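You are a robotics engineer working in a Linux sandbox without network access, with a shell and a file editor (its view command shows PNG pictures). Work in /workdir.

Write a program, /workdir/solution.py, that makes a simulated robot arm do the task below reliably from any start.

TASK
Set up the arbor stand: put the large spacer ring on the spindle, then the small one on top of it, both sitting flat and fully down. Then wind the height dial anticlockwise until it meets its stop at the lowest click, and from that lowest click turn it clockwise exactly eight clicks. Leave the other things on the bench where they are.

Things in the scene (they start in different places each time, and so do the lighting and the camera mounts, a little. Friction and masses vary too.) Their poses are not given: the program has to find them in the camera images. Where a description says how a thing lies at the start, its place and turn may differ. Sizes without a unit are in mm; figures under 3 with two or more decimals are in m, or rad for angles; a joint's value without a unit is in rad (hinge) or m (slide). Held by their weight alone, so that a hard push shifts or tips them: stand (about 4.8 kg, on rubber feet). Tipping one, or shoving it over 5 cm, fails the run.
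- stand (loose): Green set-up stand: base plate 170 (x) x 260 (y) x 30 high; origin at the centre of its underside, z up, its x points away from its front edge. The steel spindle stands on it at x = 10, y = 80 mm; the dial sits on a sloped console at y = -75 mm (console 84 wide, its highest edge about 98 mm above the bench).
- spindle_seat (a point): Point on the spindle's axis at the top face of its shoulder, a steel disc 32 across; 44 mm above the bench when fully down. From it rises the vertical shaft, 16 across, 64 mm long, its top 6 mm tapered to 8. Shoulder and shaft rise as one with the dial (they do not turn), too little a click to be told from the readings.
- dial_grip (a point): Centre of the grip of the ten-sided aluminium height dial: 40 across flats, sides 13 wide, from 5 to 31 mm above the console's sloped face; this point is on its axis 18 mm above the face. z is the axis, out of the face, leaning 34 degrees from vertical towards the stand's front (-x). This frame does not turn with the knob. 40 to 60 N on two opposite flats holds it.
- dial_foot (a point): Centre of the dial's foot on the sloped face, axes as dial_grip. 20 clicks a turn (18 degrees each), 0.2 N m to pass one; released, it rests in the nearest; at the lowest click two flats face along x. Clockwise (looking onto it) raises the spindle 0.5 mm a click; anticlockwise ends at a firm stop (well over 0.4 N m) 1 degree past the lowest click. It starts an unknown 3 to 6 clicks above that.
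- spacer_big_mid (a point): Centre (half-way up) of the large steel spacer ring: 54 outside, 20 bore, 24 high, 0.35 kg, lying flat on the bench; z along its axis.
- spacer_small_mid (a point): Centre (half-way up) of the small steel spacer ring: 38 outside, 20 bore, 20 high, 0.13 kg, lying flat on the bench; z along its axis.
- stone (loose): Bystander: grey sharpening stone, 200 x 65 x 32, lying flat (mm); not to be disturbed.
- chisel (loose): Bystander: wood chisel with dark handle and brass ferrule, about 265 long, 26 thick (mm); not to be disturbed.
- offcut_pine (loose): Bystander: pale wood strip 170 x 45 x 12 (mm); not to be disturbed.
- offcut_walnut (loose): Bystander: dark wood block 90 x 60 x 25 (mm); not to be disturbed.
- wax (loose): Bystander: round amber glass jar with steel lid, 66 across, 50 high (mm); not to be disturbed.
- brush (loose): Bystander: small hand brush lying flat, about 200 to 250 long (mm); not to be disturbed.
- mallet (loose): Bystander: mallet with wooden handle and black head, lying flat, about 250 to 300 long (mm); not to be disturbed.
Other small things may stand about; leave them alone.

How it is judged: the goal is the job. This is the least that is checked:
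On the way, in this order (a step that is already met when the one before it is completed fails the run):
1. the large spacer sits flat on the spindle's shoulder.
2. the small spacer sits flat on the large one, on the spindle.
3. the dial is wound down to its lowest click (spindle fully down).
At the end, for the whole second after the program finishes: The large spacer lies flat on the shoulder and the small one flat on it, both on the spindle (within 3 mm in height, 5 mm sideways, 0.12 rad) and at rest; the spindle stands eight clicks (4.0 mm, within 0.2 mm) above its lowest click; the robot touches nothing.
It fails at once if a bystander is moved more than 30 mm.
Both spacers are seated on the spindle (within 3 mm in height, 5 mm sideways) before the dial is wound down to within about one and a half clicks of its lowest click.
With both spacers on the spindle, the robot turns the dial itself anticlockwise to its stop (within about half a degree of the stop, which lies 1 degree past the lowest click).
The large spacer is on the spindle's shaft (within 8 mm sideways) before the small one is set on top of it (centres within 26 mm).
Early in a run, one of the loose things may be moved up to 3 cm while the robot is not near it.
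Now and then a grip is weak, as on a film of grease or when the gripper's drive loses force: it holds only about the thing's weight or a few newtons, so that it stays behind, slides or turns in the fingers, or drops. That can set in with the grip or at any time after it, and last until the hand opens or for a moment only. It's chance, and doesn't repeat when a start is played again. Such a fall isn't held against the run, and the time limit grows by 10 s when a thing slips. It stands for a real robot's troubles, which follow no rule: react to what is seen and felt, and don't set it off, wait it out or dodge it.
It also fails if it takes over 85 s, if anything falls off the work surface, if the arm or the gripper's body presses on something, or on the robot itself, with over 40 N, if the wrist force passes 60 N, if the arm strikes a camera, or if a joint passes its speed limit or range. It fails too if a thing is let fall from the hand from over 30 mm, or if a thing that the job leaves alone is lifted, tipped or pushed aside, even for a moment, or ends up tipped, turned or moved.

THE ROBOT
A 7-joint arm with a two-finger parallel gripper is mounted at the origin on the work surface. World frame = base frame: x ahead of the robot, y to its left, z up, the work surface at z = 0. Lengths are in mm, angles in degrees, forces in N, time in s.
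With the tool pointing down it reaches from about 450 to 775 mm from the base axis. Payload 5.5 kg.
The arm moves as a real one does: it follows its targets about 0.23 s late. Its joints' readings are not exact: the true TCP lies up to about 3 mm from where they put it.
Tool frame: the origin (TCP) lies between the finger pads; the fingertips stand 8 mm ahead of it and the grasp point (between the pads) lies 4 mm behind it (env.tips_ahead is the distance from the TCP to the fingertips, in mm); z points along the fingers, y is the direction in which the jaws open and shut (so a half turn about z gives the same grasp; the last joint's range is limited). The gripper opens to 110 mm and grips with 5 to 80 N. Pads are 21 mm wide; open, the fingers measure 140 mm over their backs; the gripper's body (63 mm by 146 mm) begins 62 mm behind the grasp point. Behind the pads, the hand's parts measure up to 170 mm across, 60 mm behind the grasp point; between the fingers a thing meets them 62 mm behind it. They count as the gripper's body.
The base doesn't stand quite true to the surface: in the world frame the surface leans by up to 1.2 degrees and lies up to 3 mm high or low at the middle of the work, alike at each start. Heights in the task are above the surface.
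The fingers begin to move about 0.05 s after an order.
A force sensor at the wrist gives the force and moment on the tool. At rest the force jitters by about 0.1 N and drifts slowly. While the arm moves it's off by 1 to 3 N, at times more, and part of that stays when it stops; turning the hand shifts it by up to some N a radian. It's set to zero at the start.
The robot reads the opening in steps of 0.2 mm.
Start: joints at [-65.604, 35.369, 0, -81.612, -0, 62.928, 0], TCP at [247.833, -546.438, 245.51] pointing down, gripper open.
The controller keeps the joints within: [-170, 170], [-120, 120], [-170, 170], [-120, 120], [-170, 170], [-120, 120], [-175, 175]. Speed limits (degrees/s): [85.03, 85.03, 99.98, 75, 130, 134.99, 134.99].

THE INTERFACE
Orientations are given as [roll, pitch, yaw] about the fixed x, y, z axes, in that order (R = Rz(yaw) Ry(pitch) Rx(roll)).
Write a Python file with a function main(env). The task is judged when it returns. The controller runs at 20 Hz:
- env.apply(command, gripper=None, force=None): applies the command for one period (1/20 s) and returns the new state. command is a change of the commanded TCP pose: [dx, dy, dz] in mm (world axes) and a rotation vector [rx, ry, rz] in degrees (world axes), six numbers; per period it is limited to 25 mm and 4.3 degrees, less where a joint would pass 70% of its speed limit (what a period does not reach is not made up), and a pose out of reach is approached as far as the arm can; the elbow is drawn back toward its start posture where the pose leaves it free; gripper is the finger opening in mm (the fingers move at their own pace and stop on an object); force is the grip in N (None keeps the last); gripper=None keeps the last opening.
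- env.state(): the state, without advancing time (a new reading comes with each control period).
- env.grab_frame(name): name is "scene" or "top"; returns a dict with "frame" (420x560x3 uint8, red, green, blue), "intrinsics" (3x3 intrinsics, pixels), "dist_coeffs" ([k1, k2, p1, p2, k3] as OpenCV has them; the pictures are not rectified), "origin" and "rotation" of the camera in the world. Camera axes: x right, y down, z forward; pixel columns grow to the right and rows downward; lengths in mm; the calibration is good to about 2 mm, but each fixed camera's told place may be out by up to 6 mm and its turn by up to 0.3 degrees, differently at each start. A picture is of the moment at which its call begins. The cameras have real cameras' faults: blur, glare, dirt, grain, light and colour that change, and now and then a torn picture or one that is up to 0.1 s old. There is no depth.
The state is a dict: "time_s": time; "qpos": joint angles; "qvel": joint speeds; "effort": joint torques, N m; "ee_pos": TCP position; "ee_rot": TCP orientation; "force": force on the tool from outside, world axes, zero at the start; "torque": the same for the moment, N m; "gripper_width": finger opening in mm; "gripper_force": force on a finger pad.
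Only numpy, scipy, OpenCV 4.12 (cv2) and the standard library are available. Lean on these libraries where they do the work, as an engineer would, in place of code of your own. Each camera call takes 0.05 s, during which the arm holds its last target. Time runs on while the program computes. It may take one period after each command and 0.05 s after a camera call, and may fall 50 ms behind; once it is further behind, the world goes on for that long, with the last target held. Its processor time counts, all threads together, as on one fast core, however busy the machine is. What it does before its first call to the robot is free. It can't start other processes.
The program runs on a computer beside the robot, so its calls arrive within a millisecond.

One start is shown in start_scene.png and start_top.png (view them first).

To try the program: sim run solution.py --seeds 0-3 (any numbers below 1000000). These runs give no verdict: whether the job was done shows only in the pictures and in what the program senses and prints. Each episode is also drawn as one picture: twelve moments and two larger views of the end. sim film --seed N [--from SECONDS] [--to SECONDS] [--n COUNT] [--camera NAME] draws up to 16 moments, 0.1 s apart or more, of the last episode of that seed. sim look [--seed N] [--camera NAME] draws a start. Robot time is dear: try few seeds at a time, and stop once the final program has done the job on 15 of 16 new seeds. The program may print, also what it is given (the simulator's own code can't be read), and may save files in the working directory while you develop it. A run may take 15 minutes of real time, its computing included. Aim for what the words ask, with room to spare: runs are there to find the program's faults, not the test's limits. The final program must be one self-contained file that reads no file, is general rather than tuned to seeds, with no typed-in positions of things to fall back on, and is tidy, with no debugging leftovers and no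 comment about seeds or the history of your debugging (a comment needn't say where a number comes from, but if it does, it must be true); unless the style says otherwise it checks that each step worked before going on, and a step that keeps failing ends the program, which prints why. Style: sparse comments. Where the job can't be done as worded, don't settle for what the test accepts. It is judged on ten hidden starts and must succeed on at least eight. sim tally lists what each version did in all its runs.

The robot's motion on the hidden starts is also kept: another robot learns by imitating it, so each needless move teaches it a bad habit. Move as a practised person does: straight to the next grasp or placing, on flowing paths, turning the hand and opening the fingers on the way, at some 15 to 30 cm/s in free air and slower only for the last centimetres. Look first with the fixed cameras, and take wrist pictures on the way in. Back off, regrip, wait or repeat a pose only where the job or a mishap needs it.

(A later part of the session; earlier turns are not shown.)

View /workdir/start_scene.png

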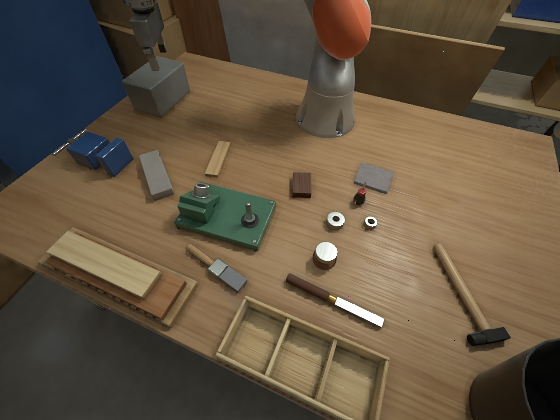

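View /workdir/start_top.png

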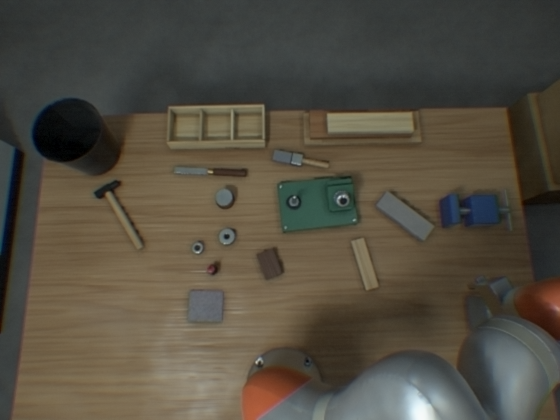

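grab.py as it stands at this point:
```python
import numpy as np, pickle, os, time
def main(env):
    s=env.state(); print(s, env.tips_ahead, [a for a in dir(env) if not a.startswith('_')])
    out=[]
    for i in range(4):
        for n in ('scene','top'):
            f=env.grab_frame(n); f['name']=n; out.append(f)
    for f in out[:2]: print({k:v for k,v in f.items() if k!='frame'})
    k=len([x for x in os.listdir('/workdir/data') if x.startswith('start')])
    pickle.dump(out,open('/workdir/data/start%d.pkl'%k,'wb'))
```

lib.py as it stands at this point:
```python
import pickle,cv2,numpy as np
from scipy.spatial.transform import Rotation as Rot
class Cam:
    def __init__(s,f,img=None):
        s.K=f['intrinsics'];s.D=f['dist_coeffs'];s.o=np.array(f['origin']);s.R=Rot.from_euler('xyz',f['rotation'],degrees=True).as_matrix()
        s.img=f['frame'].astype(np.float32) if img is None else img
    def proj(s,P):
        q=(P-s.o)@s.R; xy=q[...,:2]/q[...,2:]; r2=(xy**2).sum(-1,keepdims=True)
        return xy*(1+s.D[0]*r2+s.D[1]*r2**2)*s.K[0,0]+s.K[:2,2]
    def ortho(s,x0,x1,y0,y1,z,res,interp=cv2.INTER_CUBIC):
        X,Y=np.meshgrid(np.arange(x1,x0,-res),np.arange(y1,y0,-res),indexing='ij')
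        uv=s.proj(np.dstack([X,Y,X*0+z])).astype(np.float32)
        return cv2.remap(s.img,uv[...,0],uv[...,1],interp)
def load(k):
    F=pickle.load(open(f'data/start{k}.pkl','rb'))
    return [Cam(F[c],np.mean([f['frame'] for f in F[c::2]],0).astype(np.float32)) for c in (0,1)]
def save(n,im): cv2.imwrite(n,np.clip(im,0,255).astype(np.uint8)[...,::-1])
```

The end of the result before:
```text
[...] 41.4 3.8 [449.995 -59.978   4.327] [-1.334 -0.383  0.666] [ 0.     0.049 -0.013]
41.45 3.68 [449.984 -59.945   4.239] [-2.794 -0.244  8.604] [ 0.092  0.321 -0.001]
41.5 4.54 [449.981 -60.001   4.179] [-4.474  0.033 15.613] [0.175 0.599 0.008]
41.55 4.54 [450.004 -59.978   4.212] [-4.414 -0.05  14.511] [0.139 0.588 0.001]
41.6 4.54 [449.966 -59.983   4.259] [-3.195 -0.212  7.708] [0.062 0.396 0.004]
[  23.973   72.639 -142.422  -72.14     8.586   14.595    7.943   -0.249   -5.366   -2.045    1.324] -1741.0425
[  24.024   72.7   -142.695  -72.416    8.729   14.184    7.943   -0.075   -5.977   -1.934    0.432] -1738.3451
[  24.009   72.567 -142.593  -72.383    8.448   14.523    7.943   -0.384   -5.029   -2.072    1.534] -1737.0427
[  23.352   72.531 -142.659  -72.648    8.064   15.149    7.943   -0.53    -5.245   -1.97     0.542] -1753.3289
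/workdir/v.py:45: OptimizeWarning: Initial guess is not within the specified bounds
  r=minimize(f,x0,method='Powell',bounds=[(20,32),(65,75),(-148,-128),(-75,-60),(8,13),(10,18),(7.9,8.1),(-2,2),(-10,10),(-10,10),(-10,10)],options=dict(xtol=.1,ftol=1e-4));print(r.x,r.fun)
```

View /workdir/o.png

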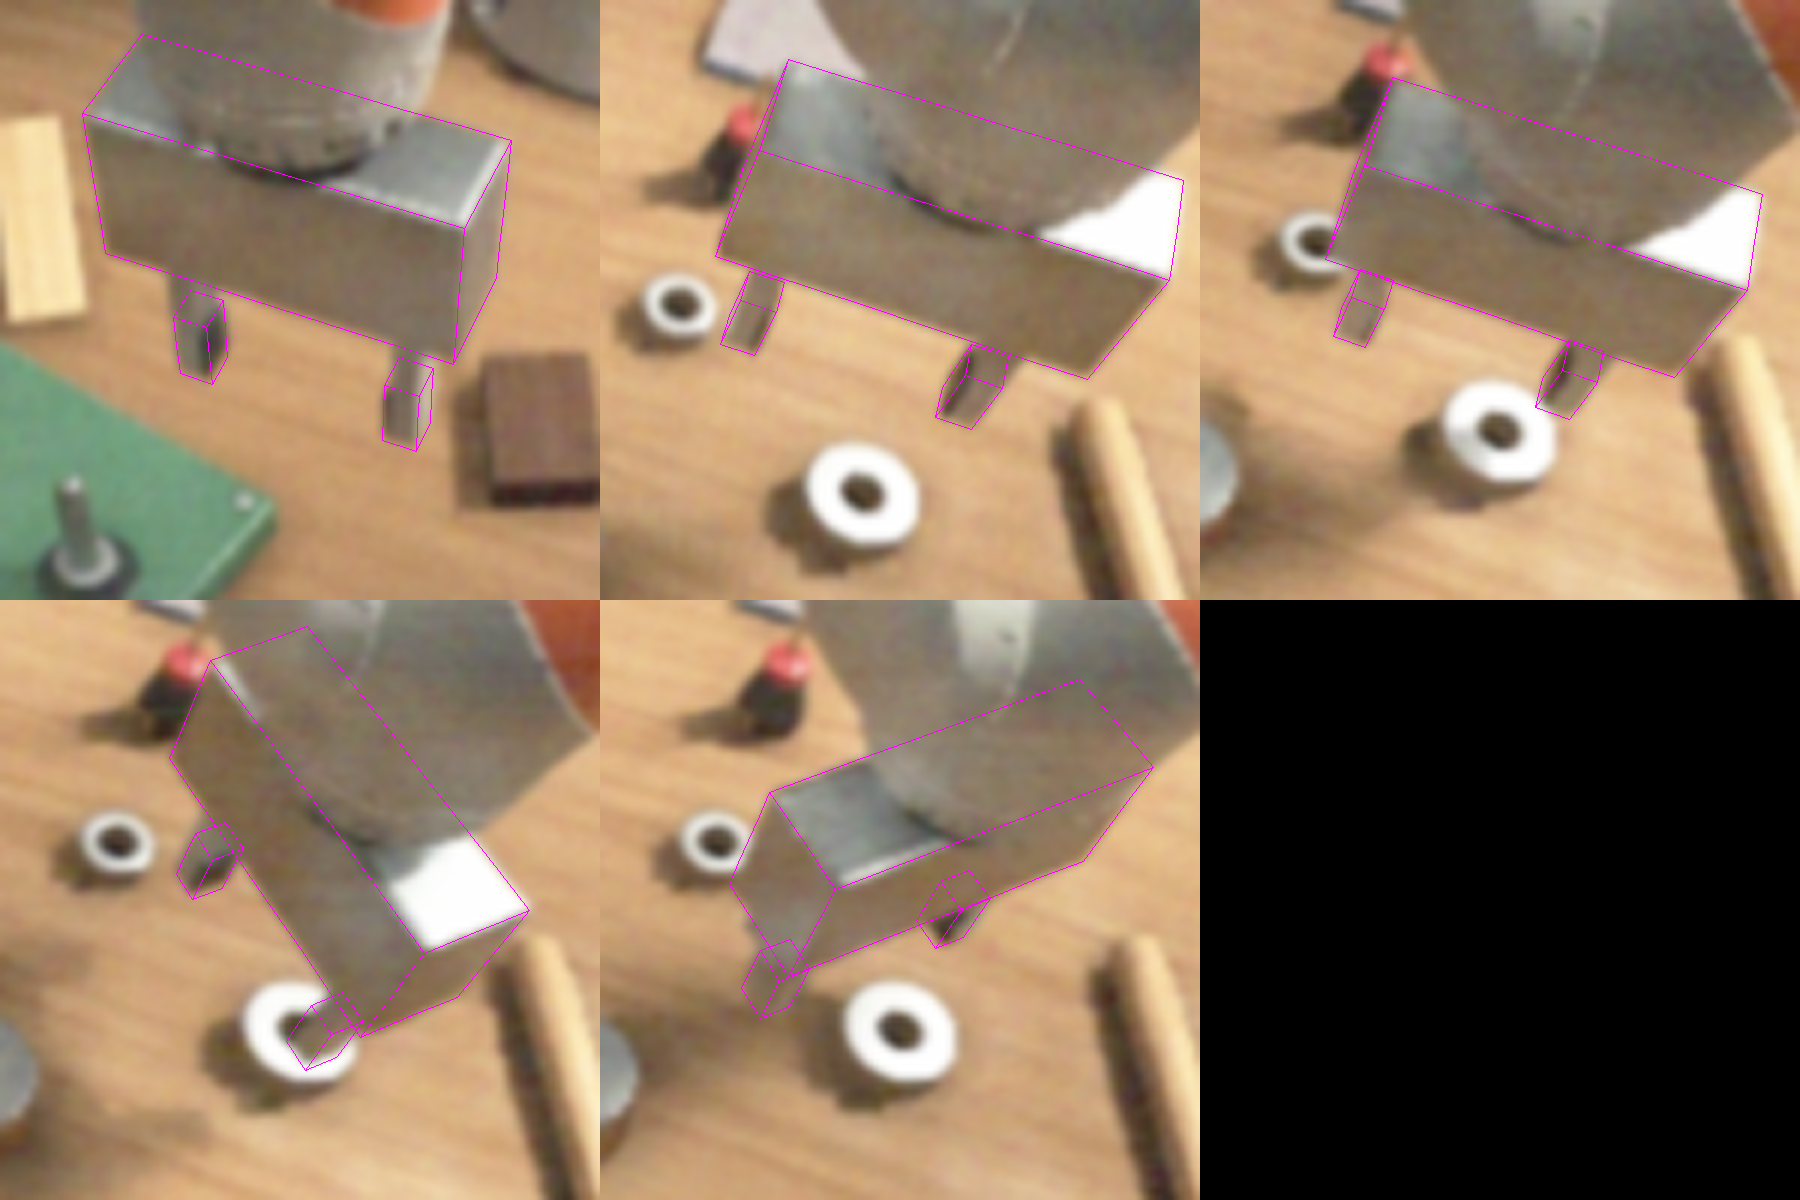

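```bash
cd /workdir; sed -i 's/range(4)/range(2)/; /print/d' grab.py; sed -i 's/^def main(env):/def main(env):/' grab.py; cat grab.py; sim run grab.py --seeds 8-27 | grep -c ran; cat > v.py <<'E'
from lib import *
ims=[load(k)[1].ortho(300,820,-350,500,20,2.2) for k in range(8,28)]
save('o.png',np.vstack([np.hstack(ims[i:i+4]) for i in range(0,20,4)]))
E
python3 v.py
```

View /workdir/o.png

```text
import numpy as np, pickle, os, time
def main(env):
    out=[]
    for i in range(2):
        for n in ('scene','top'):
            f=env.grab_frame(n); f['name']=n; out.append(f)
    k=len([x for x in os.listdir('/workdir/data') if x.startswith('start')])
    pickle.dump(out,open('/workdir/data/start%d.pkl'%k,'wb'))
20
```

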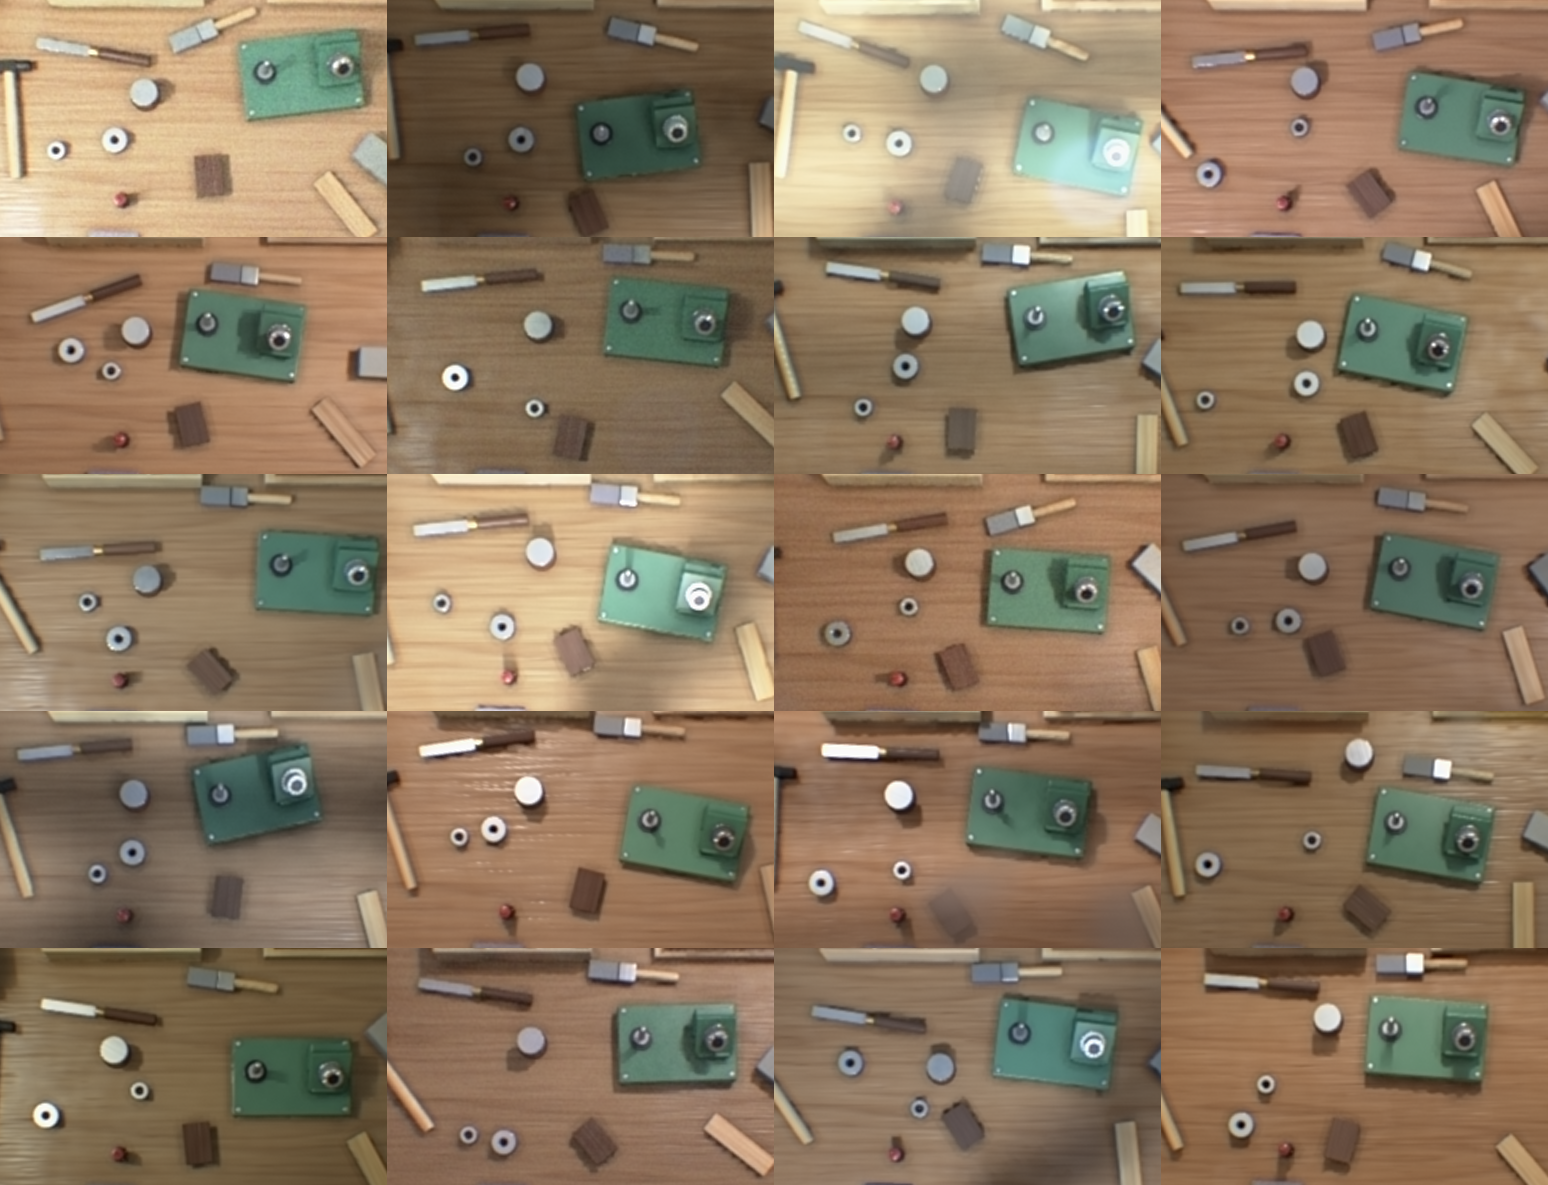

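```bash
cd /workdir; cat > p_vision.py <<'E'
"""Stack two spacer rings on the arbor stand's spindle, then set its height dial.

Units are mm, degrees, N, N m and s.
"""
import itertools
from collections import namedtuple

import cv2
import numpy as np
from scipy.optimize import least_squares
from scipy.spatial.transform import Rotation

cv2.setNumThreads(1)

Ring = namedtuple("Ring", "name radius height weight")
LARGE = Ring("large spacer", 27.0, 24.0, 3.4)
SMALL = Ring("small spacer", 19.0, 20.0, 1.3)
BORE = 10.0

# Stand frame. The screws and the dial's foot were measured in the camera pictures.
PLATE = np.array([85.0, 130.0, 30.0])
SCREWS = np.array([[x, y, 31.0] for x in (-72, 72) for y in (-117, 117)])
SPINDLE = np.array([10.0, 80.0, 0.0])
SEAT_Z, SHAFT = 46.2, 64.0
DIAL_FOOT = np.array([0.0, -75.0, 75.0])
DIAL_LEAN, DIAL_FLATS, CLICK, STOP, CLICKS_UP = 34.0, 40.0, 18.0, 1.0, 8

# Tool frame: the hand's outline as it shows in the pictures.
BODY = np.array([[-24.0, -72.6, -142.5], [24.0, 72.6, -72.3]])
FINGER = np.array([[-8.5, 0.0, -20.0], [8.5, 14.5, 8.0]])

WORK_CENTRE, WORK_HALF = np.array([560.0, 40.0]), np.array([300.0, 480.0])
UP = np.array([0.0, 0.0, 1.0])


class Failure(Exception):
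    pass


def bench(p):
    """Height of the work surface under p, as measured by touch."""
    return -2.0 + 0.005 * (p[0] - 550) + 0.004 * (p[1] - 100)


def above(p, height):
    return np.array([p[0], p[1], bench(p) + height])


def turn(degrees):
    return Rotation.from_euler("z", degrees, degrees=True)


def unit(degrees):
    return turn(degrees).apply([1.0, 0.0, 0.0])


# ---------------------------------------------------------------- vision

class Camera:
    def __init__(self, shot):
        self.K, self.dist = np.array(shot["intrinsics"]), np.array(shot["dist_coeffs"])
        self.told = np.array(shot["origin"]), Rotation.from_euler("xyz", shot["rotation"], degrees=True)
        self.pairs = []
        self.correct(np.zeros(6))

    def correct(self, error):
        self.error = error
        self.origin = self.told[0] + error[:3]
        self.R = (Rotation.from_rotvec(error[3:], degrees=True) * self.told[1]).as_matrix()

    def calibrate(self, point, pixel, sigma):
        """Refit the camera's pose to all the known points that it has seen."""
        self.pairs.append((point, pixel, sigma))
        points, pixels, sigmas = (np.array(v) for v in zip(*self.pairs[-8:]))
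        spread = np.array([4, 4, 4, 0.25, 0.25, 0.25])

        def residual(x):
            self.correct(x * spread)
            return np.r_[((self.project(points) - pixels) / sigmas[:, None]).ravel(), 0.7 * x]

        self.correct(spread * least_squares(residual, self.error / spread, loss="soft_l1", max_nfev=10).x)

    def project(self, points):
        local = (np.reshape(points, (-1, 3)) - self.origin) @ self.R
        pixels = cv2.projectPoints(local, np.zeros(3), np.zeros(3), self.K, self.dist)[0]
        return pixels.reshape(np.shape(points)[:-1] + (2,))

    def ray(self, pixel):
        return self.R @ np.append(cv2.undistortPoints(np.float64([[pixel]]), self.K, self.dist), 1)

    def locate(self, pixel, height):
        ray, p = self.ray(pixel), WORK_CENTRE
        for _ in range(3):
            p = self.origin + ray * (bench(p) + height - self.origin[2]) / ray[2]
        return p


class Plan:
    """A picture redrawn as a plan of the plane at some height; columns along x, rows along y."""

    def __init__(self, camera, image, centre, half, height, step):
        self.corner, self.step, self.height = np.asarray(centre)[:2] - half, step, height
        start = self.point((0, 0))
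        frame = np.c_[self.point((1, 0)) - start, self.point((0, 1)) - start, start - camera.origin]
        size = tuple(int(2 * h / step) + 1 for h in np.broadcast_to(half, 2))
        maps = cv2.initUndistortRectifyMap(camera.K, camera.dist, np.linalg.inv(camera.R.T @ frame),
                                           np.eye(3), size, cv2.CV_32FC1)
        self.image = cv2.remap(image, *maps, cv2.INTER_LINEAR, borderMode=cv2.BORDER_REPLICATE)

    def point(self, cell):
        return above(self.corner + self.step * np.asarray(cell), self.height)

    def cell(self, points):
        return (np.asarray(points)[..., :2] - self.corner) / self.step


def sample(image, pixels):
    flat = np.float32(pixels).reshape(-1, pixels.shape[-2], 2)
    values = cv2.remap(image, flat, None, cv2.INTER_LINEAR, borderMode=cv2.BORDER_REPLICATE)
    return values.reshape(pixels.shape[:-1] + image.shape[2:])


def match_edges(image, segments, reach):
    """Shift (pixels) that lays the segments on colour edges, and each one's contrast there."""
    along = segments[:, 1] - segments[:, 0]
    normal = along[:, ::-1] * [1, -1] / (np.linalg.norm(along, axis=1, keepdims=True) + 1e-9)
    points = segments[:, :1] + along[:, None] * np.linspace(0.1, 0.9, 5)[:, None]
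    span = int(6 * reach) + 4
    offsets = np.arange(-span - 2, span + 3) / 4
    profile = sample(image, points[:, :, None] + normal[:, None, None] * offsets[:, None]).mean(1)
    contrast = np.linalg.norm(profile[:, 4:] - profile[:, :-4], axis=2)
    strength = cv2.GaussianBlur(np.sqrt(contrast), (7, 1), 1.0)
    rows = np.arange(len(segments))[:, None]
    shift = np.zeros(2)
    for extent, step in ((reach, 0.5), (0.5, 0.1)):
        ticks = np.arange(-extent, extent + step / 2, step)
        shifts = shift + np.stack(np.meshgrid(ticks, ticks), -1).reshape(-1, 2)
        columns = span + 4 * normal @ shifts.T
        scores = sample(strength, np.stack(np.broadcast_arrays(columns, rows), -1))
        best = scores.sum(0).argmax()
        shift = shifts[best]
    return shift, scores[:, best] / (np.median(strength) + 1e-6)


def circle(centre, radius, count):
    points = centre + radius * unit(np.linspace(0, 360, count + 1))
    return np.stack([points[:-1], points[1:]], 1)


def box_edges(low, high, eye):
    """Short pieces of the edges of a box that face the eye."""
    pieces = []
    for axis in range(3):
        others = [a for a in range(3) if a != axis]
        for sides in itertools.product((0, 1), repeat=2):
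            if any(eye[a] > high[a] if s else eye[a] < low[a] for a, s in zip(others, sides)):
                count = max(1, round((high[axis] - low[axis]) / 20))
                line = np.empty((count + 1, 3))
                line[:, others] = [(low, high)[s][a] for a, s in zip(others, sides)]
                line[:, axis] = np.linspace(low[axis], high[axis], count + 1)
                pieces += zip(line[:-1], line[1:])
    return pieces


def sight_hand(camera, image, position, rotation, width):
    """The middle of the hand and the pixel at which it shows, or None."""
    eye = rotation.inv().apply(camera.origin - position)
    finger = FINGER + [0, width / 2, 0]
    boxes = BODY, finger, np.sort(finger * [1, -1, 1], axis=0)
    edges = np.array([piece for box in boxes for piece in box_edges(*box, eye)])
    shift, contrast = match_edges(image, camera.project(edges @ rotation.as_matrix().T + position), 7)
    middle = position + rotation.apply([0, 0, -75])
    return (middle, camera.project(middle) + shift) if np.median(contrast) > 1.3 else None


def ring_candidates(camera, image, ring, centre, half, base):
    """Places where a bright, even face surrounds a dark bore."""
    plan = Plan(camera, image, centre, np.add(half, 30), base + ring.height, 2.5)
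    level = np.log(plan.image.mean(2) + 10)
    distance = 2.5 * np.hypot(*np.mgrid[-12:13, -12:13])

    def mean(values, inner, outer):
        mask = np.float32((distance >= inner) & (distance <= outer))
        return cv2.filter2D(values, -1, mask / mask.sum())

    face = mean(level, BORE + 2.5, ring.radius - 2.5)
    unevenness = np.sqrt(np.maximum(mean(level ** 2, BORE + 2.5, ring.radius - 2.5) - face ** 2, 0))
    score = ((face - mean(level, 0, BORE - 2.5)) / (unevenness + 0.05))[12:-12, 12:-12]
    rows, columns = np.nonzero((score == cv2.dilate(score, np.ones((9, 9)))) & (score > 1))
    order = np.argsort(-score[rows, columns])[:6]
    return [plan.point((columns[i] + 12, rows[i] + 12)) for i in order]


def find_ring(camera, image, ring, centre, half, base=0.0, skip=lambda p: False):
    """Pixel of the centre of the ring's top face, or None."""
    found = []
    for guess in ring_candidates(camera, image, ring, centre, half, base):
        if skip(guess):
            continue
        outline = np.r_[circle(guess, ring.radius, 20), circle(guess, BORE, 10)]
        pixel = camera.project(guess) + match_edges(image, camera.project(outline), 1.5)[0]
        found.append((ring_likeness(camera, image, ring, camera.locate(pixel, base + ring.height)), pixel))
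    likeness, pixel = max(found, key=lambda f: f[0], default=(0, None))
    if DEBUG: print('   ', ring.name, np.round(sorted([f[0] for f in found])[::-1], 2), end='')
    return pixel if likeness > 1.5 else None


def ring_likeness(camera, image, ring, centre):
    """How far bore and surroundings differ from the face, against the face's own spread."""
    radii = np.array([4, BORE + 4, (BORE + ring.radius) / 2, ring.radius - 4, ring.radius + 4.5])
    colours = sample(image, camera.project(centre + radii[:, None, None] * unit(np.arange(0, 360, 15))))
    face = np.median(colours[1:4], axis=(0, 1))
    gaps = np.linalg.norm(colours - face, axis=2)
    spread = gaps[1:4].mean() + 0.03 * face.mean() + 1
    return min(np.median(gaps[0]), np.percentile(gaps[4], 25)) / spread


class Stand(namedtuple("Stand", "centre yaw")):
    def point(self, local):
        p = turn(self.yaw).apply(local) + [*self.centre, 0]
        return above(p, p[2])

    def covers(self, p, margin=0.0):
        return np.all(np.abs(turn(-self.yaw).apply([*(p[:2] - self.centre), 0])[:2]) < PLATE[:2] + margin)


def rough_stand(camera, image):
    plan = Plan(camera, image, WORK_CENTRE, WORK_HALF, PLATE[2], 3.0)
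    red, green, blue = cv2.split(cv2.GaussianBlur(plan.image, (0, 0), 1))
    greenness = np.where(green > 0.9 * blue, (green - red) / (green + red + 10), -1)
    peak = cv2.blur(greenness, (25, 25)).max()
    mask = cv2.morphologyEx(np.uint8(greenness > 0.3 * peak), cv2.MORPH_OPEN, np.ones((3, 3)))
    contours = cv2.findContours(mask, cv2.RETR_EXTERNAL, cv2.CHAIN_APPROX_SIMPLE)[0]
    if not contours:
        return None
    centre, size, angle = cv2.minAreaRect(max(contours, key=cv2.contourArea))
    if np.abs(np.sort(size) * plan.step / 2 - PLATE[:2]).max() > 25:
        return None
    return Stand(plan.point(centre)[:2], (angle + 90 * (size[0] > size[1]) + 90) % 180 - 90)


def find_screws(camera, image, guess):
    """Pixels of the plate's corner screws, by index, for a stand near the guess; or None."""
    step, reach = 1.5, 32
    plan = Plan(camera, image, guess.centre, 145 + step * reach, SCREWS[0, 2], step)
    smooth = cv2.GaussianBlur(plan.image, (0, 0), 1.2)
    pale = np.log(smooth[..., 0] + 20)
    spots = cv2.morphologyEx(pale, cv2.MORPH_TOPHAT, cv2.getStructuringElement(cv2.MORPH_ELLIPSE, (11, 11)))
    green = cv2.blur(np.float32(smooth[..., 1] > 1.04 * smooth[..., 0]), (15, 15))
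    votes = np.sqrt(spots) * (green > 0.3)
    best = (-1, None)
    for yaw in guess.yaw + np.arange(-12, 12.1, 0.75):
        cells = plan.cell(turn(yaw).apply(SCREWS)[:, :2] + guess.centre)
        total = sum(cv2.getRectSubPix(votes, (2 * reach + 1,) * 2, tuple(c)) for c in cells)
        _, score, _, place = cv2.minMaxLoc(total)
        if score > best[0]:
            best = score, cells + place - reach
    grid = np.stack(np.meshgrid(np.arange(-4, 5), np.arange(-4, 5)), -1)
    screws = {}
    for i, cell in enumerate(best[1]):
        patch = cv2.getRectSubPix(spots, (9, 9), tuple(cell))
        weight = np.maximum(patch - 0.4 * patch.max(), 0)
        if patch.max() > 0.08:
            screws[i] = camera.project(plan.point(cell + np.tensordot(weight, grid, 2) / weight.sum()))
    # The console and the dial may hide the screw behind them.
    behind = max((0, 2), key=lambda i: np.linalg.norm(guess.point(SCREWS[i]) - camera.origin))
    screws.pop(behind, None)
    return screws if len(screws) == 3 and fit_stand(camera, screws)[1] < 3 else None


def fit_stand(camera, screws):
    model = SCREWS[list(screws)] * [1, 1, 0]
    seen = np.array([camera.locate(pixel, SCREWS[0, 2]) for pixel in screws.values()]) * [1, 1, 0]
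    rotation, misfit = Rotation.align_vectors(seen - seen.mean(0), model - model.mean(0))
    centre = seen.mean(0) - rotation.apply(model.mean(0))
    return Stand(centre[:2], rotation.as_rotvec(degrees=True)[2]), misfit
DEBUG=False
E
cat > t1.py <<'E'
import p_vision as V,pickle,time
from p_vision import *
np.set_printoptions(precision=1,suppress=True,linewidth=200)
V.DEBUG=True
for k in range(28):
    F=pickle.load(open(f'data/start{k}.pkl','rb'))
    cams=[Camera(F[0]),Camera(F[1])]; ims=[np.float32(F[c]['frame']) for c in (0,1)]
    t=time.process_time()
    r=[rough_stand(c,i) for c,i in zip(cams,ims)]; g=r[1] or r[0]
    t1=time.process_time()
    print(k,'rough',[None if x is None else np.r_[x.centre,x.yaw] for x in r],end=' ')
    for c,i in zip(cams,ims):
        s=find_screws(c,i,g)
        if s is None: print('NONE',end=' ')
        else: st,m=fit_stand(c,s);print(np.r_[st.centre,st.yaw,m],end=' ')
    t2=time.process_time();print()
    for ring in (LARGE,SMALL):
        for c,i in zip(cams,ims):
            p=find_ring(c,i,ring,WORK_CENTRE,WORK_HALF,skip=lambda p:g.covers(p,20)); print('NONE' if p is None else c.locate(p,ring.height)[:2],end='')
        print()
print(t1-t,t2-t1,time.process_time()-t2)
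E
python3 t1.py
```

```text
0 rough [array([ 554.8, -204.9,  -12.3]), array([ 565.4, -187.3,  -12.2])] [ 554.4 -189.3  -12.2    1.2] [ 565.9 -184.9  -12.2    1.2] 
    large spacer [13.1  0.5  0.4  0.4][527.1 319.3]    large spacer [4.3 1.  0.5 0.2][540. 320.]
    small spacer [5.5 0.8 0.3 0.1][464.1 225.4]    small spacer [4.7 1.7 0.4 0.3][476.  227.2]
1 rough [array([ 572.1, -158.2,    2.1]), array([ 562.8, -154.7,    2. ])] [ 565.1 -146.2    2.1    1.3] [ 565.7 -151.5    2.     1.4] 
    large spacer [3.5 0.7 0.6 0.5 0.4][505.8 284.1]    large spacer [7.1 0.5 0.4 0.3][505. 280.]
    small spacer [2.3 1.5 0.8 0.6 0.2][426.8 254.4]    small spacer [5.4 0.8 0.6 0.3][425. 251.]
2 rough [array([581.6, -95.4, -10.7]), array([579.2, -81.5, -10.3])] [579.7 -81.9 -10.5   0.5] [578.7 -82.3 -11.1   1.1] 
    large spacer [4.5 0.6 0.5 0.3 0.2 0.2][485.5 360.6]    large spacer [4.2 0.6 0.6 0.5][488.5 357.6]
    small spacer [13.   0.6  0.5  0.3  0.3][491.4 224.4]    small spacer [3.3 0.5 0.4][493.2 222.6]
3 rough [array([637.4, -23.6,  11.5]), array([622.4, -12.6,  11.3])] [630.3 -19.9  11.4   1. ] [622.  -10.8  11.4   1.3] 
    large spacer [18.2  0.7  0.3  0.2][514.4 355.8]    large spacer [4.3 0.4 0.3 0.2 0.2][506.4 365. ]
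    small spacer [7.8 0.9 0.3 0. ][508.1 172.9]    small spacer [3.9 0.6 0.3 0.2 0.2][498.9 181.5]
4 rough [array([ 588.8, -141. ,   -9.8]), array([ 592.4, -133.8,  -10.1])] [ 587.3 -127.4   -9.9    2.3] [ 595.  -130.8   -9.9    2.3] 
    large spacer [3.4 0.8 0.5 0.5 0.3][447.9 167. ]    large spacer [4.6 0.5 0.3 0.2 0.2][453.5 164.1]
    small spacer [2.8 0.8 0.7 0.5 0.1][481.  337.7]    small spacer [8.1 0.4 0.3 0.3 0.2][487.5 337.5]
5 rough [array([ 616.2, -124.8,   -5.4]), array([ 608.9, -111.1,   -5.7])] [ 612.8 -112.5   -5.3    1.1] [ 609.7 -108.1   -5.8    1. ] 
    large spacer [2.5 1.2 0.6 0.3 0.2][394.9 246.8]    large spacer [6.3 0.4 0.3 0.2 0.1][395. 250.]
    small spacer [3.9 1.4 1.  1.  0.5][498.2 361. ]    small spacer [4.  1.7 0.6 0.3 0.3][497.9 363.5]
6 rough [array([564. , -94.7,  -3.4]), array([556.6, -86.7,  -3. ])] [559.2 -84.7  -2.8   0.3] [555.4 -86.8  -2.8   1.6] 
    large spacer [11.2  0.8  0.6  0.5  0.4  0.3][523.  159.5]    large spacer [6.1 0.6 0.5 0.5 0.3][518.9 156.5]
    small spacer [10.1  0.7  0.6  0.5  0.5  0. ][538.3 383.7]    small spacer [3.2 0.6 0.5 0.4][533.6 381. ]
7 rough [array([ 571.5, -123.8,   -6.9]), array([ 569.6, -114.8,   -6.9])] [ 568.9 -110.3   -7.1    0.5] [ 573.  -113.5   -6.8    1.1] 
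    large spacer [5.4 0.6 0.4 0.2 0.1][520.9 295.2]    large spacer [5.1 0.6 0.3 0.2][522.4 291. ]
    small spacer [2.3 0.6 0.3 0.3 0.1][422.5 225. ]    small spacer [5.8 0.8 0.4 0.3][424.  220.2]
8 rough [array([ 652.6, -169.9,    7.1]), array([ 655. , -163.6,    6.3])] [ 646.8 -158.9    7.     1. ] [ 657.  -160.3    6.8    1.7] 
    large spacer [6.  0.5 0.3 0.2 0.2][502.5 250. ]    large spacer [6.2 1.1 0.5 0.3 0.2][512.5 249. ]
    small spacer [9.6 0.7 0.2 0.1][479.4 378.8]    small spacer [6.9 1.  0.6 0.4 0.2][490.4 378.2]
9 rough [array([537.8, -54.3,   7.1]), array([523.2, -51.3,   6.7])] [528.3 -50.    7.2   1. ] [523.5 -51.9   7.    1.7] 
    large spacer [7.2 1.1 0.3 0.2][519.5 206.8]    large spacer [6.8 0.7 0.7 0.6 0.4][513.5 205.7]
    small spacer [7.2 0.4 0.4 0.2][482.5 313.4]    small spacer [6.6 1.1 0.5 0.4 0.4][475.  312.5]
10 rough [array([ 504.2, -187.4,  -12.1]), array([ 497.1, -167.5,  -11.8])] [ 501.5 -170.1  -11.7    0.4] [ 497.6 -167.3  -11.9    1.7] 
    large spacer [10.9  0.9  0.6  0.5  0.4  0.3][509.6 223.3]    large spacer [7.4 0.5 0.5 0.4 0.4][505.  225.7]
    small spacer [4.9 1.3 0.5 0.4 0.2 0.1][532.5 327.5]    small spacer [3.6 0.5 0.5 0.4 0.3][527.5 330. ]
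11 rough [array([ 562.8, -169.8,   -9. ]), array([ 559.1, -160.2,   -9. ])] [ 560.5 -154.6   -9.     1. ] [ 558.7 -159.    -9.     0.6] 
    large spacer [15.6  0.6  0.6  0.3  0.3][438.4 400.4]    large spacer [4.5 0.4 0.3 0.2 0.2][436.8 395.6]
    small spacer [8.7 1.1 0.6 0. ][542.5 202.5]    small spacer [3.1 0.5 0.4 0.4 0.2][541.1 197.6]
12 rough [array([609.1, -45. ,  -8.1]), array([602. , -32.2,  -8.1])] [606.4 -36.6  -8.3   1.5] [604.2 -34.3  -8.3   0.4] 
    large spacer [10.4  0.5  0.4  0.3  0.3][574.1 339.8]    large spacer [6.8 0.6 0.2 0.2 0.2][571. 344.]
    small spacer [5.4 1.5 0.7 0.1 0. ][530.4 253.2]    small spacer [8.2 0.4 0.2 0.2 0.1][526.8 256.8]
13 rough [array([ 627.5, -126.7,   -6.3]), array([ 632.3, -113.7,   -6.3])] [ 625.3 -114.5   -6.2    0.9] [ 634.5 -111.7   -6.     1.9] 
    large spacer [5.5 1.3 0.7 0.4 0.3][504.9 346.9]    large spacer [14.4  0.8  0.4  0.3  0.2][511.5 350.7]
    small spacer [2.9 1.6 1.2 0.5 0.2][439.1 173.9]    small spacer [6.5 0.4 0.3 0.2 0.2][444.3 176.8]
14 rough [array([ 650.9, -163.3,    9.1]), array([ 638.2, -153.9,    8.7])] [ 643.8 -154.2    9.1    1.4] [ 643.  -153.7    9.2    1. ] 
    large spacer [3.  0.6 0.5 0.4 0.4][538.5 209.3]    large spacer [7.6 0.7 0.6 0.5][536.4 211.3]
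    small spacer [2.3 0.6 0.5 0.4 0.4 0.3][449.  303.2]    small spacer [8.7 0.6 0.3][446.5 305.3]
15 rough [array([590. , -44. , -11.3]), array([585. , -29.2, -11.7])] [588.  -33.7 -11.5   1.2] [588.1 -31.3 -11.4   0.9] 
    large spacer [7.  0.6 0.4 0.4 0.4][500.  177.5]    large spacer [8.2 0.6 0.5 0.3][498.5 180.8]
    small spacer [3.3 0.4 0.3 0.3 0.1][465. 400.]    small spacer [6.9 0.9 0.2][462.5 404. ]
16 rough [array([ 617. , -214.2,   -3.2]), array([ 600.7, -196.3,   -3.8])] [ 613.3 -200.6   -3.2    1.1] [ 601.3 -193.5   -3.3    0.9] 
    large spacer [2.9 0.7 0.7 0.4 0.2][469.7 233.7]    large spacer [5.1 0.9 0.4 0.3 0.3][458.2 239.7]
    small spacer [7.1 1.  0.3 0.1][551.1 303.2]    small spacer [3.3 0.6 0.4 0.4 0.2][539.3 309.3]
17 rough [array([ 564.3, -117.1,  -10.5]), array([ 558.7, -103.5,  -10.3])] [ 561.  -102.4  -10.6    1.7] [ 558.7 -103.7  -10.3    1.3] 
    large spacer [20.7  0.5  0.4  0.3  0.2][488.7 248.3]    large spacer [5.7 0.7 0.6 0.4 0.2][485.  247.5]
    small spacer [3.3 0.5 0.5 0.4 0. ][540.8 381.2]    small spacer [2.7 1.3 0.5 0.3 0.1][536.8 381. ]
18 rough [array([ 578. , -101.8,   -3.6]), array([ 562.8, -100.8,   -4.1])] [571.7 -91.6  -3.9   2.4] [ 564.4 -103.4   -4.1    1.8] 
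    large spacer [5.2 0.3 0.3][478.2 370.1]    large spacer [3.9 0.6 0.3 0.2 0.1][469.9 361. ]
    small spacer [3.5 1.2 0.8 0.6 0.1][537.5 215. ]    small spacer [5.5 0.4 0.4 0.3][530. 205.]
19 rough [array([ 577.6, -119.7,  -10.8]), array([582.7, -99.1, -11. ])] [ 576.2 -106.3  -11.     0.7] [ 584.2 -101.4  -10.8    0.5] 
    large spacer [3.1 0.6 0.6 0.4][490.9 217.1]    large spacer [5.8 0.8 0.6 0.5 0.4][497.9 220.7]
    small spacer [3.5 0.6 0.5 0.3][480. 325.]    small spacer [4.2 1.2 0.4 0.3 0.3][487.5 327.5]
20 rough [array([643.6, -65.8,  11.8]), array([637.7, -62.1,  12.5])] [636.9 -62.5  11.9   0.5] [637.8 -63.9  12.2   2. ] 
    large spacer [7.  0.7 0.6 0.5 0.4][511.7 211.7]    large spacer [7.8 0.9 0.8 0.7 0.4][509.3 210. ]
    small spacer [5.9 0.9 0.4 0.2][466.4 289.8]    small spacer [4.1 0.6 0.4 0.4 0.4][462.5 287.5]
21 rough [array([ 546.8, -173.9,  -10.3]), array([ 549.3, -153. ,  -10.6])] [ 546.1 -158.6  -10.3    1.9] [ 553.2 -152.   -10.6    1.8] 
    large spacer [3.6 0.9 0.3 0.3][550.9 259.3]    large spacer [7.8 0.9 0.6 0.2][560.5 266.4]
    small spacer [2.3 0.7 0.5 0.3][534.9 336.4]    small spacer [4.5 1.4 0.6 0.4][545.  342.5]
22 rough [array([596.6, -63.4,  -6.9]), array([595.5, -59.1,  -7.4])] [593.6 -52.1  -7.    0.7] [598.5 -57.8  -7.3   1.6] 
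    large spacer [5.3 0.4 0.4 0.3 0.3][438.5 401. ]    large spacer [4.3 1.  0.7 0.7 0.7][442.6 396.5]
    small spacer [5.8 0.4 0.3 0.3 0.2][466.9 224.5]    small spacer [6.9 1.3 0.8 0.5 0.5][471.  220.1]
23 rough [array([548.6, -98.5,  -9.8]), array([545.3, -91. , -10.3])] [545.8 -84.2  -9.9   0.9] [550.  -92.4 -10.1   0.8] 
    large spacer [2.9 0.6 0.4 0.4 0.4][479.1 403.8]    large spacer [5.8 0.8 0.6 0.6 0.5][482.5 397.5]
    small spacer [2.3 0.4 0.2 0.2][534.  176.7]    small spacer [6.  0.8 0.4 0.2][537.2 169.3]
24 rough [array([ 548., -158.,    0.]), array([ 534.5, -141.5,    0. ])] [ 541.9 -145.5    0.1    0.7] [ 537.  -139.5    0.2    0.6] 
    large spacer [5.1 1.1 0.3][459.5 391.9]    large spacer [10.9  1.5  0.7  0.3  0.1][452.5 400. ]
    small spacer [6.3 1.1 0.1][514.1 187.8]    small spacer [8.9 1.5 1.1 0.5 0.4][507.5 195. ]
25 rough [array([ 618.5, -152. ,    0. ]), array([ 606.5, -135.5,    0. ])] [ 615.3 -140.7    1.3    1.1] [ 612.1 -138.4    1.5    0.1] 
    large spacer [3.2 0.8 0.4 0.3 0.3][400.8 242.7]    large spacer [6.5 0.5 0.5][393.6 244. ]
    small spacer [2.1 1.1 0.5 0.4 0.3 0.2][417.5 320. ]    small spacer [6.8 0.6 0.5 0.3][410.  322.5]
26 rough [array([ 622.8, -123.3,   -6.7]), array([ 609.5, -116.5,   -6.8])] [ 619.4 -110.9   -6.5    1.3] [ 607.8 -116.4   -6.7    1.5] 
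    large spacer [8.5 0.5 0.4 0.4 0.3][575.8 337.1]    large spacer [5.7 0.6 0.4 0.3][567.5 332.5]
    small spacer [19.6  0.8  0.5  0.4  0.2  0.2][477.2 185.8]    small spacer [5.4 1.1 0.3 0.2][467.5 181.5]
27 rough [array([624.8, -86. ,  -4.4]), array([618.2, -81.8,  -4.3])] [621.1 -75.   -4.2   1.4] [623.1 -82.4  -4.4   1.3] 
    large spacer [4.4 0.5 0.4 0.2][434.5 330.7]    large spacer [7.8 0.9 0.8 0.4][431.8 324.6]
    small spacer [5.1 0.5 0.4 0.2 0.2][523.1 276.2]    small spacer [7.4 0.6 0.4 0.3][521.8 270.7]
0.00568324500000017 0.025610082000000034 0.4618574990000006
```

```bash
cd /workdir; cat > t2.py <<'E'
import p_vision as V,pickle,time
from p_vision import *
np.set_printoptions(precision=2,suppress=True,linewidth=200)
D=[]
for k in range(28):
    F=pickle.load(open(f'data/start{k}.pkl','rb'))
    cams=[Camera(F[0]),Camera(F[1])]; ims=[np.mean([np.float32(f['frame']) for f in F[c::2]],0) for c in (0,1)]
    g=rough_stand(cams[1],ims[1])
    D.append([(c,i,fit_stand(c,find_screws(c,i,g))[0]) for c,i in zip(cams,ims)])
Rd=Rotation.from_euler('y',-34,degrees=True)
def avg(c,origin,ex,ey,half=45,st=.25):
    a=np.arange(-half,half,st*2);U,W=np.meshgrid(a,a)
    L=origin+U[...,None]*ex+W[...,None]*ey; out=[]
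    for d in D:
        cam,im,s=d[c];P=turn(s.yaw).apply(L.reshape(-1,3))+above(s.centre,0)
        x=sample(im,cam.project(P.reshape(L.shape)));out.append(x/x.mean()*110)
    return cv2.resize(np.mean(out,0),None,fx=3,fy=3,interpolation=cv2.INTER_CUBIC)
def fitpix(centre,R,radii):
    rays=[]
    for d in D:
        for cam,im,s in d:
            T=lambda L:turn(s.yaw).apply(L.reshape(-1,3)).reshape(L.shape)+above(s.centre,0)
            seg=np.concatenate([circle(np.zeros(3),r,12) for r in radii])@R.as_matrix().T+centre
            px=cam.project(T(centre))+match_edges(im,cam.project(T(seg)),3)[0]
            rays.append((turn(-s.yaw).apply(cam.origin-above(s.centre,0)),turn(-s.yaw).apply(cam.ray(px))))
    o,r=map(np.array,zip(*rays));r/=np.linalg.norm(r,axis=1)[:,None]
    res=least_squares(lambda p:np.cross(p-o,r).ravel(),centre,loss='soft_l1');print(res.x,np.median(np.abs(res.fun)));return res.x
top=np.array([0,-75,75.])+Rd.apply([0,0,31])
for i in range(4): top=fitpix(top,Rd,[12.5,20.5])
print('foot',top-Rd.apply([0,0,31]))
ims=[avg(c,top,Rd.apply([0,-1,0]),Rd.apply([-1,0,0])) for c in (0,1)]+[avg(0,np.array([10,80,110.]),np.array([0,-1,0]),np.array([-1,0,0]))]
ims2=[avg(c,top-Rd.apply([0,0,28]),Rd.apply([0,-1,0]),Rd.apply([-1,0,0])) for c in (0,1)]+[avg(1,np.array([10,80,110.]),np.array([0,-1,0]),np.array([-1,0,0]))]
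for im in ims+ims2:
    for r in (1,75,123): cv2.circle(im,(271,271),r,(255,0,255),1)
cv2.imwrite('o.png',np.clip(np.vstack([np.hstack(ims),np.hstack(ims2)]),0,255).astype(np.uint8)[...,::-1])
c0,c1=D[0][0][0],D[0][1][0]
for a,b in (((363,189),(213.5,270)),((366.5,179.5),(211,270))):
    A=np.c_[c0.ray(a),-c1.ray(b)];t=np.linalg.lstsq(A,c1.origin-c0.origin)[0];print(c0.origin+t[0]*c0.ray(a))
E
python3 t2.py
```

View /workdir/o.png

```text
[-17.38 -75.5   98.04] 0.39679632836119083
[-17.44 -75.48  98.01] 0.3137633395518833
[-17.47 -75.46  97.99] 0.32747563399382784
[-17.48 -75.48  97.92] 0.3730859919563585
foot [ -0.15 -75.48  72.22]
[376.31 231.42  60.96]
[373.86 230.54 103.73]
```

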